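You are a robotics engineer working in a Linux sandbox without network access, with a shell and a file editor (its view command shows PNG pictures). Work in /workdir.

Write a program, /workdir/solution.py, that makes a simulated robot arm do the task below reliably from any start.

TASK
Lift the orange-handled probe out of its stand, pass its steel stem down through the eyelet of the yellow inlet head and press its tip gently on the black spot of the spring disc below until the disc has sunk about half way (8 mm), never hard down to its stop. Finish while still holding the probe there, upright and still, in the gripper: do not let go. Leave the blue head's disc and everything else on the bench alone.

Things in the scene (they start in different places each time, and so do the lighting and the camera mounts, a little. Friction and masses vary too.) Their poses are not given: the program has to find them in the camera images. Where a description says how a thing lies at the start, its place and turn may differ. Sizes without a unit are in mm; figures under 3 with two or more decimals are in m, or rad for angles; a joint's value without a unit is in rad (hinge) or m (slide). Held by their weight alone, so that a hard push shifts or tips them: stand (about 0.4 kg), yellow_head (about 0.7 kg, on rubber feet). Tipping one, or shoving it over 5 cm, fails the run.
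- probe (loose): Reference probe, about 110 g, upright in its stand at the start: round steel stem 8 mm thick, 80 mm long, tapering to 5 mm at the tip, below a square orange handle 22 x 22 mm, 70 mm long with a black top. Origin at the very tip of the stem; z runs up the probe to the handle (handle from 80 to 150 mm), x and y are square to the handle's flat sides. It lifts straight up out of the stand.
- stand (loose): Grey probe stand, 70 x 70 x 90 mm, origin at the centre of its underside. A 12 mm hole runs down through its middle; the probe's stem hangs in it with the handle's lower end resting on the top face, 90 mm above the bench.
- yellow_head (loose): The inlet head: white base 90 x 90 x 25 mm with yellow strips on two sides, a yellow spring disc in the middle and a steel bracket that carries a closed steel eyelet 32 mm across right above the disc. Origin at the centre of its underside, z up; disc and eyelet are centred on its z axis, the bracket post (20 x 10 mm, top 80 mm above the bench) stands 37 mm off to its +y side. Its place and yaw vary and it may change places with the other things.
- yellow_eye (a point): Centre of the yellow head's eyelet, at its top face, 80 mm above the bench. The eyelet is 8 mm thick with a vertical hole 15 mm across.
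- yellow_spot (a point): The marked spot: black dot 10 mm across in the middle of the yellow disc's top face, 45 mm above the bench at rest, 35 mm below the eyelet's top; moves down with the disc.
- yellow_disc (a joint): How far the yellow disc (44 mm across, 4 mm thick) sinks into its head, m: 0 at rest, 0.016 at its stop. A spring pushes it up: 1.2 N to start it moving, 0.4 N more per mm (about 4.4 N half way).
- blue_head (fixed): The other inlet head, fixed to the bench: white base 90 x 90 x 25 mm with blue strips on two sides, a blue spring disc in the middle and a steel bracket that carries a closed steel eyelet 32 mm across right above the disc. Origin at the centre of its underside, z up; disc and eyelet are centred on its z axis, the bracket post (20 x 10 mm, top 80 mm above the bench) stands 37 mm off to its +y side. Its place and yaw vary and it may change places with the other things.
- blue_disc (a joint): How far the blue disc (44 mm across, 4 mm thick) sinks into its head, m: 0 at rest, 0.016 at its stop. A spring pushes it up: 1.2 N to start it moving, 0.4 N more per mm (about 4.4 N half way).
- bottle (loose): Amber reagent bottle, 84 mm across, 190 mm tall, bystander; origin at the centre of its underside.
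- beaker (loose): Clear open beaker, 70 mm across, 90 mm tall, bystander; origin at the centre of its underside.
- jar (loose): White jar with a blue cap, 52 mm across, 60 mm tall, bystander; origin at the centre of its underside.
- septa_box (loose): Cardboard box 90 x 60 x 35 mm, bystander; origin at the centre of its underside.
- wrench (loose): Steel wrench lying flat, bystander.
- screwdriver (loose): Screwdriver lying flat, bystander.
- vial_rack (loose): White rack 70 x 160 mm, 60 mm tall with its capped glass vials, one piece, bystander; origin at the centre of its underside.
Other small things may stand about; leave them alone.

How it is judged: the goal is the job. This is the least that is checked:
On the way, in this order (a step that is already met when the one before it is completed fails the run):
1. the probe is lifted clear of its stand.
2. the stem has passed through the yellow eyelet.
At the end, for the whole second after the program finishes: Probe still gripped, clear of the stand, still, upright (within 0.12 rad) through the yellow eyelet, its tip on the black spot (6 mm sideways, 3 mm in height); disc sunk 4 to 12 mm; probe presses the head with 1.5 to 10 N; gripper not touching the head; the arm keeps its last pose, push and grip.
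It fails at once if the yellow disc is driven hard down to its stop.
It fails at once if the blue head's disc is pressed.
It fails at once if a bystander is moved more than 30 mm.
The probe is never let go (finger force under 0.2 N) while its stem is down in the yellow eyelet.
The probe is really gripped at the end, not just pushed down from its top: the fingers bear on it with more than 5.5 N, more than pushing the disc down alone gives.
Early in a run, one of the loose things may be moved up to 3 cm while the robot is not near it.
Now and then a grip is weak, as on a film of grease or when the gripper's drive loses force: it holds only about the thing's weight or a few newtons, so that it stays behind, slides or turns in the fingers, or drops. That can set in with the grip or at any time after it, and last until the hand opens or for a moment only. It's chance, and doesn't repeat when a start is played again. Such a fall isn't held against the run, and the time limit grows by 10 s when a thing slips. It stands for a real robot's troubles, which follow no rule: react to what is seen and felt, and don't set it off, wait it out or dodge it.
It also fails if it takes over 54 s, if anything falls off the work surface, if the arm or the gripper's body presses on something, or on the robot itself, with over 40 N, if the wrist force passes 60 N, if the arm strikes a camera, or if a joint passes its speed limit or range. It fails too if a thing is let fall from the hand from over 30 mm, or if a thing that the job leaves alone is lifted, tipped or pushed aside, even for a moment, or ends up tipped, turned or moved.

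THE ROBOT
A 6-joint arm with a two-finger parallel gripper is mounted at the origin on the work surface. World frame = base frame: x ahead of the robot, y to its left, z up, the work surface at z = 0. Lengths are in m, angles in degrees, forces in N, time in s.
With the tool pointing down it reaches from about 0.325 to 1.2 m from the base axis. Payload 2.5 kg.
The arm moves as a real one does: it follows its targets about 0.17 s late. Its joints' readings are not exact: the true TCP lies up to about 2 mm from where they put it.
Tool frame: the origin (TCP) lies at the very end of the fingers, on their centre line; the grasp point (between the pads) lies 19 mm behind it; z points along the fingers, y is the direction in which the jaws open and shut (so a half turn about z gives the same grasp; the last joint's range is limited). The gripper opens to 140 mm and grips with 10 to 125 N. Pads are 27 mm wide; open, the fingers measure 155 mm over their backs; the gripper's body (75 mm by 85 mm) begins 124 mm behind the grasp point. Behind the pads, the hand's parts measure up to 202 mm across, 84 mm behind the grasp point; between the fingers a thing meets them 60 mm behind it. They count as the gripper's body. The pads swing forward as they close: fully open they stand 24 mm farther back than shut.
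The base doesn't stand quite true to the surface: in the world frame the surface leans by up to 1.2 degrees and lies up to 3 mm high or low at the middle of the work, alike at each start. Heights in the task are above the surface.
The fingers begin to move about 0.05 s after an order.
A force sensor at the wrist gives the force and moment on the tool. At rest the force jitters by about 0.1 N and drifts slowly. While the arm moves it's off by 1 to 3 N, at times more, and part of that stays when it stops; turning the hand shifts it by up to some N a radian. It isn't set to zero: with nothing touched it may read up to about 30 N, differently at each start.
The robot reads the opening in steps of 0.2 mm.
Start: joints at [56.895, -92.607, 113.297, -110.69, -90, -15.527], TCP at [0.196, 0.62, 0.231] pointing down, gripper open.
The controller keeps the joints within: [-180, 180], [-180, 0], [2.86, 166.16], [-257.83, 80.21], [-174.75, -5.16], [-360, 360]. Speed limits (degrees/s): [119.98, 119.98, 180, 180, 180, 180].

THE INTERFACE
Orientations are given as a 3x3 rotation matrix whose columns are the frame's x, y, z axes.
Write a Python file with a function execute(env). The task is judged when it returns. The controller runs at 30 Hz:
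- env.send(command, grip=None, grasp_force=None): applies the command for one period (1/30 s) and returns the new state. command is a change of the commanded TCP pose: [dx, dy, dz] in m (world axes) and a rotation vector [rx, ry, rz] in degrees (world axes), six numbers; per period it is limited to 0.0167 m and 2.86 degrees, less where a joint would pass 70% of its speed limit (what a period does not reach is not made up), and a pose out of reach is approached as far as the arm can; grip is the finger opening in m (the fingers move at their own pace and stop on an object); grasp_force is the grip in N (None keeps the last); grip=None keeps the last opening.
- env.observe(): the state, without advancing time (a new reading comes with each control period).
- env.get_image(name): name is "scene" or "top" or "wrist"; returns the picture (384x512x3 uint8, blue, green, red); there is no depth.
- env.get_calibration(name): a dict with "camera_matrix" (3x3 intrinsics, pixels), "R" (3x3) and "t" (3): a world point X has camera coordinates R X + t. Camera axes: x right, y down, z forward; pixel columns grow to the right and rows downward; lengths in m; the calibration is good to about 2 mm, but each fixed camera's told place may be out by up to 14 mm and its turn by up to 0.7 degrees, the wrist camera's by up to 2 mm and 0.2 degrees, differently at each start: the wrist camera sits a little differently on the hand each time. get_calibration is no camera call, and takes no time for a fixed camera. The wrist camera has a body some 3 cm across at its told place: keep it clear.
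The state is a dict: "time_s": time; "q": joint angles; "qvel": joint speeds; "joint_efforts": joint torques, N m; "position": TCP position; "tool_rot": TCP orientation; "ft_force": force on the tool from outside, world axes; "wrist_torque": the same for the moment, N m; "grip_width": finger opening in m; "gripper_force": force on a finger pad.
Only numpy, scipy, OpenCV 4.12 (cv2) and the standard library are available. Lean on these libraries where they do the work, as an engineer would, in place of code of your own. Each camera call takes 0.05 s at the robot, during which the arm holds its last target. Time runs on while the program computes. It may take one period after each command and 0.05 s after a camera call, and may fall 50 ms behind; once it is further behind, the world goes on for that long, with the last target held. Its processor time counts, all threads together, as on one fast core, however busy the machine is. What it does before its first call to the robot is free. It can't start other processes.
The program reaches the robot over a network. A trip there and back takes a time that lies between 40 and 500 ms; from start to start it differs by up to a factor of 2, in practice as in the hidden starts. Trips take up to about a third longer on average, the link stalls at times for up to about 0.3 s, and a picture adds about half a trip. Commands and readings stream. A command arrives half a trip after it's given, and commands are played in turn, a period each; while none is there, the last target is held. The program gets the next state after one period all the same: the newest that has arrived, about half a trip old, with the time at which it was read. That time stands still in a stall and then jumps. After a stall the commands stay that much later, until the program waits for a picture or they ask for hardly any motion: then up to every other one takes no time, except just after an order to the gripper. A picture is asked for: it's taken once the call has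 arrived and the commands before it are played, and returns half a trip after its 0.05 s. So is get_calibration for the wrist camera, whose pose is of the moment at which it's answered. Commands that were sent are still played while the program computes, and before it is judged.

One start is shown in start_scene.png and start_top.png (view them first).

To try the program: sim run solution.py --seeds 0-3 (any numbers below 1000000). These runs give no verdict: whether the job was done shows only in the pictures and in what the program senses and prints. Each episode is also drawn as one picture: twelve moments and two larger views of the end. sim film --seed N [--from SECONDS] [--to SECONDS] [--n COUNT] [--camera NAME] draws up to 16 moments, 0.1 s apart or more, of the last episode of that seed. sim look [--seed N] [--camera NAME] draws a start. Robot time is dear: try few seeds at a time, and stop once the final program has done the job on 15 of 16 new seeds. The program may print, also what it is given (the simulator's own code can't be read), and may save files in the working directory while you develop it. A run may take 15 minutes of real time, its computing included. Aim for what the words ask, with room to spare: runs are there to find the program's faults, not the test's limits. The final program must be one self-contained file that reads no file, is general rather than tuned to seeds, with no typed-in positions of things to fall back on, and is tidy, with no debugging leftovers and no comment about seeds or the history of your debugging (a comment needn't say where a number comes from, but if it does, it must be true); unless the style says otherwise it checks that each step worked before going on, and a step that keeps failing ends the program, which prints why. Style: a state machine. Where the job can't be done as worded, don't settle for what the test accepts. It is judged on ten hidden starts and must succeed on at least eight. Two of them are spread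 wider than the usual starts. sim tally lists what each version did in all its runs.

View /workdir/start_scene.png

View /workdir/start_top.png

```bash
cd /workdir; ls -la; sim --help; sim run --help; sim look --help; sim film --help; nproc; python3 -c "import cv2,scipy,sys;print(cv2.__version__,scipy.__version__,sys.version)"
```

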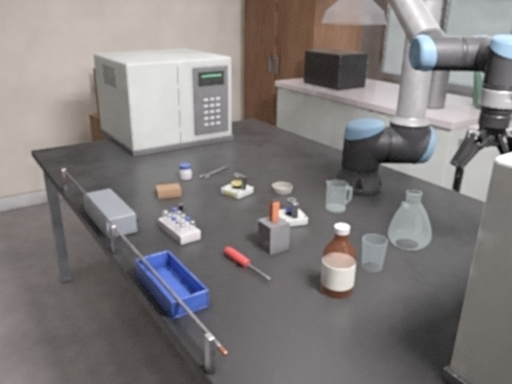

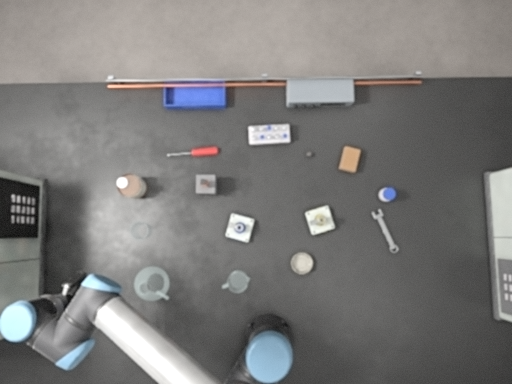

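```text
total 488
drwxr-xr-x  3 agent agent   4096 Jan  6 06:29 .
drwxr-xr-x 23 root  root    4096 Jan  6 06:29 ..
drwxr-xr-x  2 agent agent   4096 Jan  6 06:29 pics
-rw-r--r--  1 agent agent 240293 Jan  1  1970 start_scene.png
-rw-r--r--  1 agent agent 245361 Jan  1  1970 start_top.png
usage: sim [-h] {run,look,film,tally} ...

positional arguments:
  {run,look,film,tally}

options:
  -h, --help            show this help message and exit
usage: sim run [-h] [--seeds SEEDS] [--film] program

positional arguments:
  program

options:
  -h, --help     show this help message and exit
  --seeds SEEDS
  --film
usage: sim look [-h] [--seed SEED] [--camera CAMERA]

options:
  -h, --help       show this help message and exit
  --seed SEED
  --camera CAMERA
usage: sim film [-h] [--seed SEED] [--from START] [--to STOP] [--n N]
                [--camera CAMERA]

options:
  -h, --help       show this help message and exit
  --seed SEED
  --from START
  --to STOP
  --n N
  --camera CAMERA
4
4.12.0 1.16.1 3.13.15 (main, Aug  5 2026, 12:25:43) [GCC 15.3.0]
```

```bash
cd /workdir; for s in 0 1 2 3 4 5; do sim look --seed $s --camera top; done; sim look --seed 0 --camera wrist; sim look --seed 0; ls -la pics; sim tally
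```

```text
picture: /workdir/pics/look_1.png
picture: /workdir/pics/look_2.png
picture: /workdir/pics/look_3.png
picture: /workdir/pics/look_4.png
picture: /workdir/pics/look_5.png
picture: /workdir/pics/look_6.png
picture: /workdir/pics/look_7.png
picture: /workdir/pics/look_8.png
total 1952
drwxr-xr-x 2 agent agent   4096 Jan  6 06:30 .
drwxr-xr-x 3 agent agent   4096 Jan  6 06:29 ..
-rw-r--r-- 1 agent agent 247718 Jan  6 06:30 look_1.png
-rw-r--r-- 1 agent agent 245051 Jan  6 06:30 look_2.png
-rw-r--r-- 1 agent agent 243826 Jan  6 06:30 look_3.png
-rw-r--r-- 1 agent agent 243934 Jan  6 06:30 look_4.png
-rw-r--r-- 1 agent agent 244622 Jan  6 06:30 look_5.png
-rw-r--r-- 1 agent agent 247190 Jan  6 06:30 look_6.png
-rw-r--r-- 1 agent agent 258714 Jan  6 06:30 look_7.png
-rw-r--r-- 1 agent agent 245578 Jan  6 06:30 look_8.png
no runs yet
```

```bash
cd /workdir; python3 -c "
import cv2,numpy as np
I=[cv2.imread(f'pics/look_{i}.png') for i in range(1,9)]
cv2.imwrite('m.png',np.vstack([np.hstack(I[0:3]),np.hstack(I[3:6]),np.hstack(I[6:8]+[I[0]*0])]))"
cat > probe0.py <<'E'
import numpy as np, time
def execute(env):
    np.set_printoptions(precision=4,suppress=True)
    print(env.observe())
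    for n in ('scene','top','wrist'):
        print(n,env.get_calibration(n), env.observe()['time_s'])
    for i in range(10):
        s=env.send([0]*6); print(s['time_s'],s['ft_force'])
    env.get_image('top'); print(env.observe()['time_s'])
    env.get_image('wrist'); print(env.observe()['time_s'])
E
sim run probe0.py --seeds 0
```

View /workdir/m.png

```text
seed 0: ran (1.93 s)
  peaks (forces smoothed over 0.04 s; joint_speed as a share of its limit): {'wrist_N': 0.02, 'joint_speed': 0.0}
  printed:
    {'time_s': 0.0, 'q': array([  56.8935,  -92.6078,  113.299 , -110.6893,  -90.0003,  -15.5303]), 'qvel': array([ 0.0457, -0.028 , -0.0923, -0.0506, -0.0741, -0.0049]), 'joint_efforts': array([  0.5635, -39.5768, -44.8128,  -4.2969,   0.0313,   0.0084]), 'position': array([0.1963, 0.6196, 0.2312]), 'tool_rot': array([[ 0.302 ,  0.9533, -0.    ],
           [ 0.9533, -0.302 , -0.    ],
           [-0.    , -0.    , -1.    ]]), 'ft_force': array([  3.8982,   7.5762, -12.6955]), 'wrist_torque': array([ 0.1918, -0.2344, -0.0802]), 'gripper_force': 0.0, 'grip_width': 0.13991900000000002}
    scene {'camera_matrix': array([[481.7897,   0.    , 247.7847],
           [  0.    , 481.7897, 193.3099],
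           [  0.    ,   0.    ,   1.    ]]), 'R': array([[-0.8398,  0.5429, -0.0048],
           [ 0.2264,  0.3422, -0.912 ],
           [-0.4934, -0.7669, -0.4102]]), 't': array([ 0.4399, -0.0745,  1.9871])} 0.0
    top {'camera_matrix': array([[427.8797,   0.    , 255.6512],
           [  0.    , 427.8797, 190.3934],
           [  0.    ,   0.    ,   1.    ]]), 'R': array([[-0.0131, -0.9998,  0.0159],
           [-0.9936,  0.0113, -0.1121],
           [ 0.1119, -0.0173, -0.9936]]), 't': array([0.022 , 0.5754, 1.639 ])} 0.0
    wrist {'camera_matrix': array([[271.3019,   0.    , 258.4104],
           [  0.    , 271.3019, 189.7386],
           [  0.    ,   0.    ,   1.    ]]), 'R': array([[ 0.9532, -0.3024,  0.0006],
           [-0.2964, -0.934 ,  0.1994],
           [-0.0598, -0.1903, -0.9799]]), 't': array([-0.0121,  0.6112,  0.59  ])} 0.0333
    0.0583 [  3.9279   7.5888 -12.6966]
    0.0917 [  3.8445   7.533  -12.6163]
    0.125 [  3.9271   7.5378 -12.6538]
    0.1667 [  3.9489   7.5845 -12.6903]
    0.1917 [  3.9326   7.6038 -12.6827]
    0.2333 [  3.8742   7.5566 -12.7238]
    0.2583 [  3.8706   7.6473 -12.684 ]
    0.2667 [  3.8806   7.5205 -12.7025]
    0.3333 [  3.8714   7.6509 -12.7607]
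    0.3583 [  3.9184   7.4093 -12.7205]
    0.5
    0.6
seed 0 drawn, picture: /workdir/pics/film_1_0.png
1 run
```

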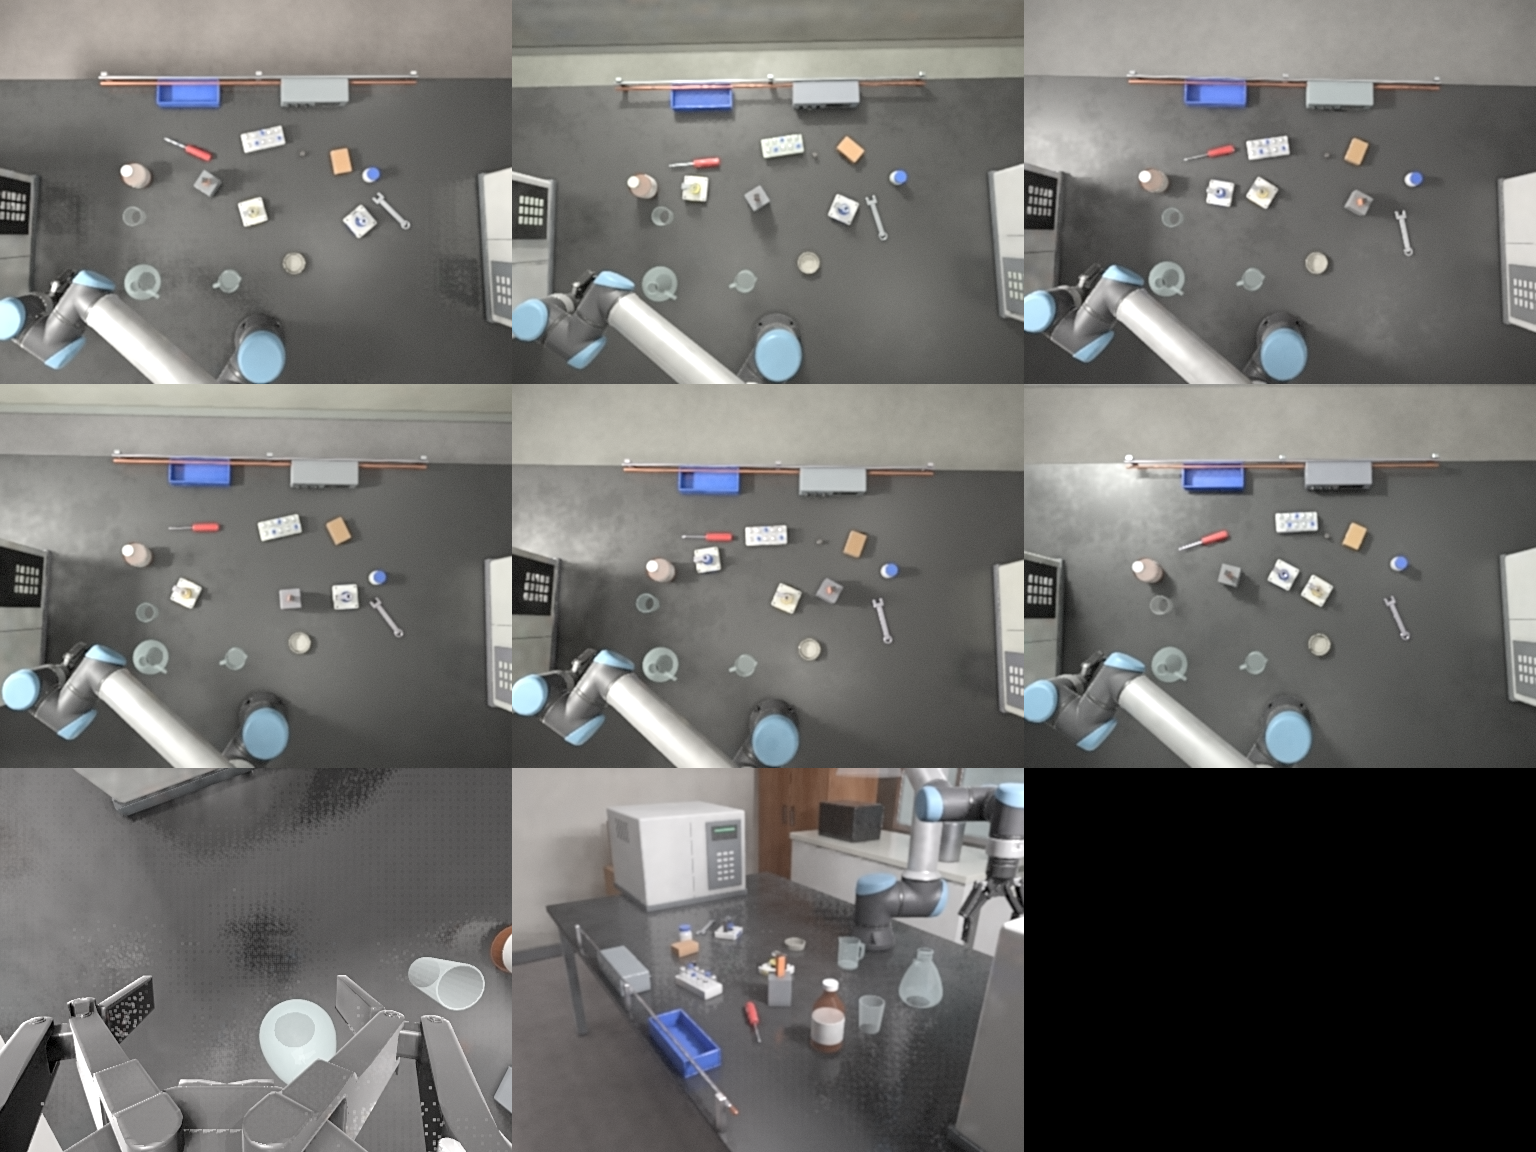

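```bash
cd /workdir; mkdir -p data; cat > ex1.py <<'E'
import numpy as np, pickle
from scipy.spatial.transform import Rotation as Rot
def down(yaw):
    c,s=np.cos(np.radians(yaw)),np.sin(np.radians(yaw))
    return np.array([[c,s,0],[s,-c,0],[0,0,-1.]])
def execute(env):
    np.set_printoptions(precision=4,suppress=True)
    s=env.observe(); P=[s['position'].copy(),s['tool_rot'].copy()]; D=[]; L=[]
    def send(c,**k):
        s=env.send(c,**k); L.append((s,P[0].copy())); return s
    def move(p,yaw,v=0.35,**k):
        p=np.array(p,float); d=p-P[0]; r=Rot.from_matrix(down(yaw)@P[1].T).as_rotvec(degrees=True)
        n=int(max(np.linalg.norm(d)/v*1.5*30,np.linalg.norm(r)/70*1.5*30,12))
        u=np.linspace(0,1,n+1); u=np.diff(u*u*(3-2*u))
        for a in u:
            P[0]=P[0]+d*a; send(np.r_[d*a,r*a],**k)
        P[1]=down(yaw)
    def wait(n,**k):
        for i in range(n): send([0]*6,**k)
    def shot(n):
        im=env.get_image(n); c=env.get_calibration(n); s=env.observe(); D.append((n,im,c,s)); print(len(D)-1,n,s['time_s'],s['position'],P[0],s['ft_force'],s['grip_width'],s['gripper_force']); return c
    c=shot('top'); shot('scene')
    def bp(c,u,v,z):
        o=-c['R'].T@c['t']; d=c['R'].T@np.linalg.solve(c['camera_matrix'],[u,v,1]); return o+d*(z-o[2])/d[2]
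    S=bp(c,207,183,.09); H=bp(c,253,211,.04); print(S,H)
    move([0.3,0.5,0.33],72); move([0.5,0,0.33],0); wait(10); shot('wrist')
    for yaw,off in ((0,0),(0,-.08),(90,0),(90,-.08)):
        move(np.r_[H[:2],0.13]+down(yaw)[:,0]*off+[0,0,.05],yaw); wait(10); shot('wrist')
    move(np.r_[H[:2],0.11],90); wait(10); shot('wrist')
    move(np.r_[H[:2],0.2],90)
    for yaw,off in ((90,0),(90,-.08),(0,0),(0,-.08),(0,-.14)):
        move(np.r_[S[:2],0.19]+down(yaw)[:,0]*off,yaw,grip=.07); wait(10); shot('wrist')
    pickle.dump((D,L),open('data/ex1.pkl','wb'))
E
sim run ex1.py --seeds 0; python3 -c "
import pickle,cv2,numpy as np
D,L=pickle.load(open('data/ex1.pkl','rb'))
I=[d[1] for d in D[1:]]
cv2.imwrite('m.png',np.vstack([np.hstack(I[i:i+3]) for i in range(0,12,3)]))"
```

View /workdir/m.png

```text
seed 0: ran (18.27 s)
  peaks (forces smoothed over 0.04 s; joint_speed as a share of its limit): {'wrist_N': 2.3, 'joint_speed': 0.42}
  printed:
    0 top 0.1 [0.1963 0.6196 0.2312] [0.1963 0.6196 0.2312] [  3.8847   7.5197 -12.6601] 0.13991900000000002 0.0
    1 scene 0.225 [0.1963 0.6196 0.2312] [0.1963 0.6196 0.2312] [  3.9862   7.6025 -12.7687] 0.13991900000000002 0.0
    [0.5993 0.199  0.09  ] [0.4947 0.0264 0.04  ]
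    2 wrist 3.8 [0.5    0.0001 0.33  ] [ 0.5  -0.    0.33] [  5.5485   5.8154 -12.8083] 0.13991900000000002 0.0
    3 wrist 4.9417 [0.4947 0.0264 0.1802] [0.4947 0.0264 0.18  ] [  5.6467   5.8533 -12.6446] 0.13991900000000002 0.0
    4 wrist 5.85 [0.4149 0.0264 0.1801] [0.4147 0.0264 0.18  ] [  5.6167   5.801  -12.7946] 0.13991900000000002 0.0
    5 wrist 8.2583 [0.4947 0.0264 0.18  ] [0.4947 0.0264 0.18  ] [  3.3542   7.6435 -12.6753] 0.13991900000000002 0.0
    6 wrist 9.1667 [ 0.4947 -0.0534  0.18  ] [ 0.4947 -0.0536  0.18  ] [  3.2014   7.5662 -12.7531] 0.13991900000000002 0.0
    7 wrist 10.1083 [0.4947 0.0263 0.1102] [0.4947 0.0264 0.11  ] [  3.1795   7.6272 -12.7354] 0.13991900000000002 0.0
    8 wrist 11.8417 [0.5992 0.199  0.19  ] [0.5993 0.199  0.19  ] [  3.2215   7.4869 -12.721 ] 0.070074 0.0
    9 wrist 12.7417 [0.5993 0.1192 0.19  ] [0.5993 0.119  0.19  ] [  3.2515   7.6256 -12.606 ] 0.070074 0.0
    10 wrist 15.1333 [0.5993 0.199  0.19  ] [0.5993 0.199  0.19  ] [  5.4988   5.8123 -12.6702] 0.070074 0.0
    11 wrist 16.0583 [0.5194 0.1991 0.1901] [0.5193 0.199  0.19  ] [  5.7091   5.8414 -12.7005] 0.070074 0.0
    12 wrist 16.9583 [0.4594 0.1991 0.19  ] [0.4593 0.199  0.19  ] [  5.5728   5.6695 -12.7598] 0.070074 0.0
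seed 0 drawn, picture: /workdir/pics/film_2_0.png
1 run
```

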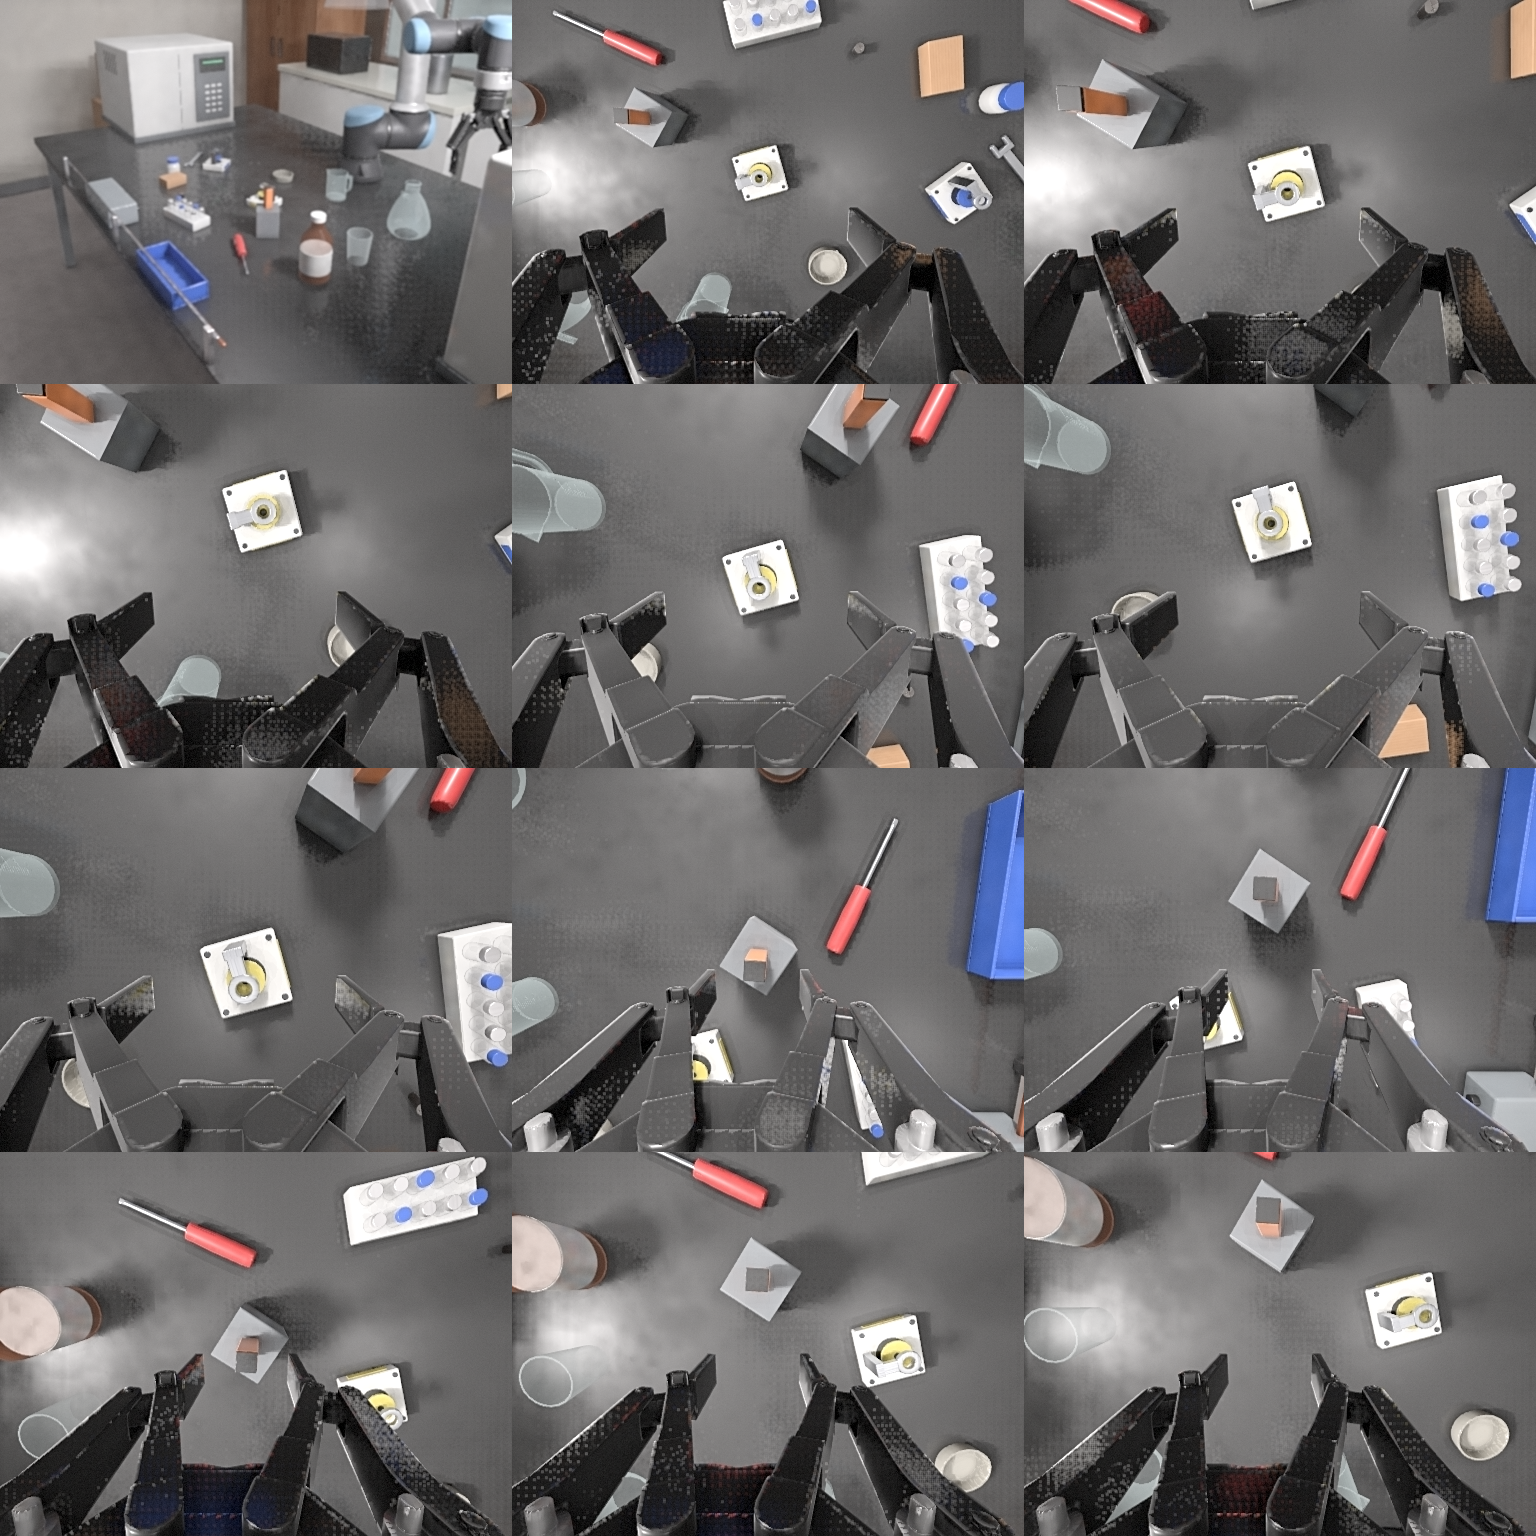

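```bash
cd /workdir; python3 -c "
import pickle,cv2,numpy as np
D,L=pickle.load(open('data/ex1.pkl','rb'))
cs={2:(248,172),3:(264,183),4:(262,126),6:(248,137),7:(246,205),8:(245,188),9:(245,122),10:(248,192),11:(248,127),12:(246,74)}
I=[cv2.resize(D[k][1][v-55:v+55,u-55:u+55],None,fx=3.5,fy=3.5,interpolation=cv2.INTER_CUBIC) for k,(u,v) in cs.items()]
I.append(cv2.resize(D[2][1][60:170,80:190],None,fx=3.5,fy=3.5,interpolation=cv2.INTER_CUBIC))
I.append(cv2.resize(D[3][1][50:160,30:140],None,fx=3.5,fy=3.5,interpolation=cv2.INTER_CUBIC))
cv2.imwrite('m.png',np.vstack([np.hstack(I[i:i+4]) for i in range(0,12,4)]))
np.set_printoptions(precision=4,suppress=True)
for n,im,c,s in D[2:]:
    o=-c['R'].T@c['t']; print(s['tool_rot'].T@(o-s['position']), (s['tool_rot'].T@c['R'].T).ravel())
import matplotlib
" 
```

View /workdir/m.png

```text
[ 0.0666  0.0122 -0.2251] [-0.0004 -0.9799 -0.1994  1.     -0.0005  0.0005 -0.0006 -0.1994  0.9799]
[ 0.0666  0.0121 -0.2251] [-0.0004 -0.9799 -0.1995  1.     -0.0005  0.0005 -0.0006 -0.1995  0.9799]
[ 0.0666  0.0122 -0.225 ] [-0.0004 -0.9799 -0.1995  1.     -0.0005  0.0005 -0.0006 -0.1995  0.9799]
[ 0.0666  0.0122 -0.225 ] [-0.0004 -0.9799 -0.1995  1.     -0.0005  0.0004 -0.0005 -0.1995  0.9799]
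[ 0.0667  0.0122 -0.2251] [-0.0004 -0.9799 -0.1994  1.     -0.0005  0.0005 -0.0006 -0.1994  0.9799]
[ 0.0666  0.0122 -0.2251] [-0.0004 -0.9799 -0.1994  1.     -0.0005  0.0005 -0.0006 -0.1994  0.9799]
[ 0.0666  0.0122 -0.2251] [-0.0004 -0.9799 -0.1995  1.     -0.0005  0.0005 -0.0006 -0.1995  0.9799]
[ 0.0666  0.0122 -0.2251] [-0.0004 -0.9799 -0.1995  1.     -0.0005  0.0005 -0.0006 -0.1995  0.9799]
[ 0.0666  0.0121 -0.2251] [-0.0004 -0.9799 -0.1994  1.     -0.0005  0.0005 -0.0006 -0.1994  0.9799]
[ 0.0666  0.0122 -0.2251] [-0.0004 -0.9799 -0.1995  1.     -0.0006  0.0005 -0.0006 -0.1995  0.9799]
[ 0.0667  0.0122 -0.2251] [-0.0004 -0.9799 -0.1994  1.     -0.0005  0.0005 -0.0006 -0.1994  0.9799]
Traceback (most recent call last):
  File "<string>", line 12, in <module>
    import matplotlib
ModuleNotFoundError: No module named 'matplotlib'
```

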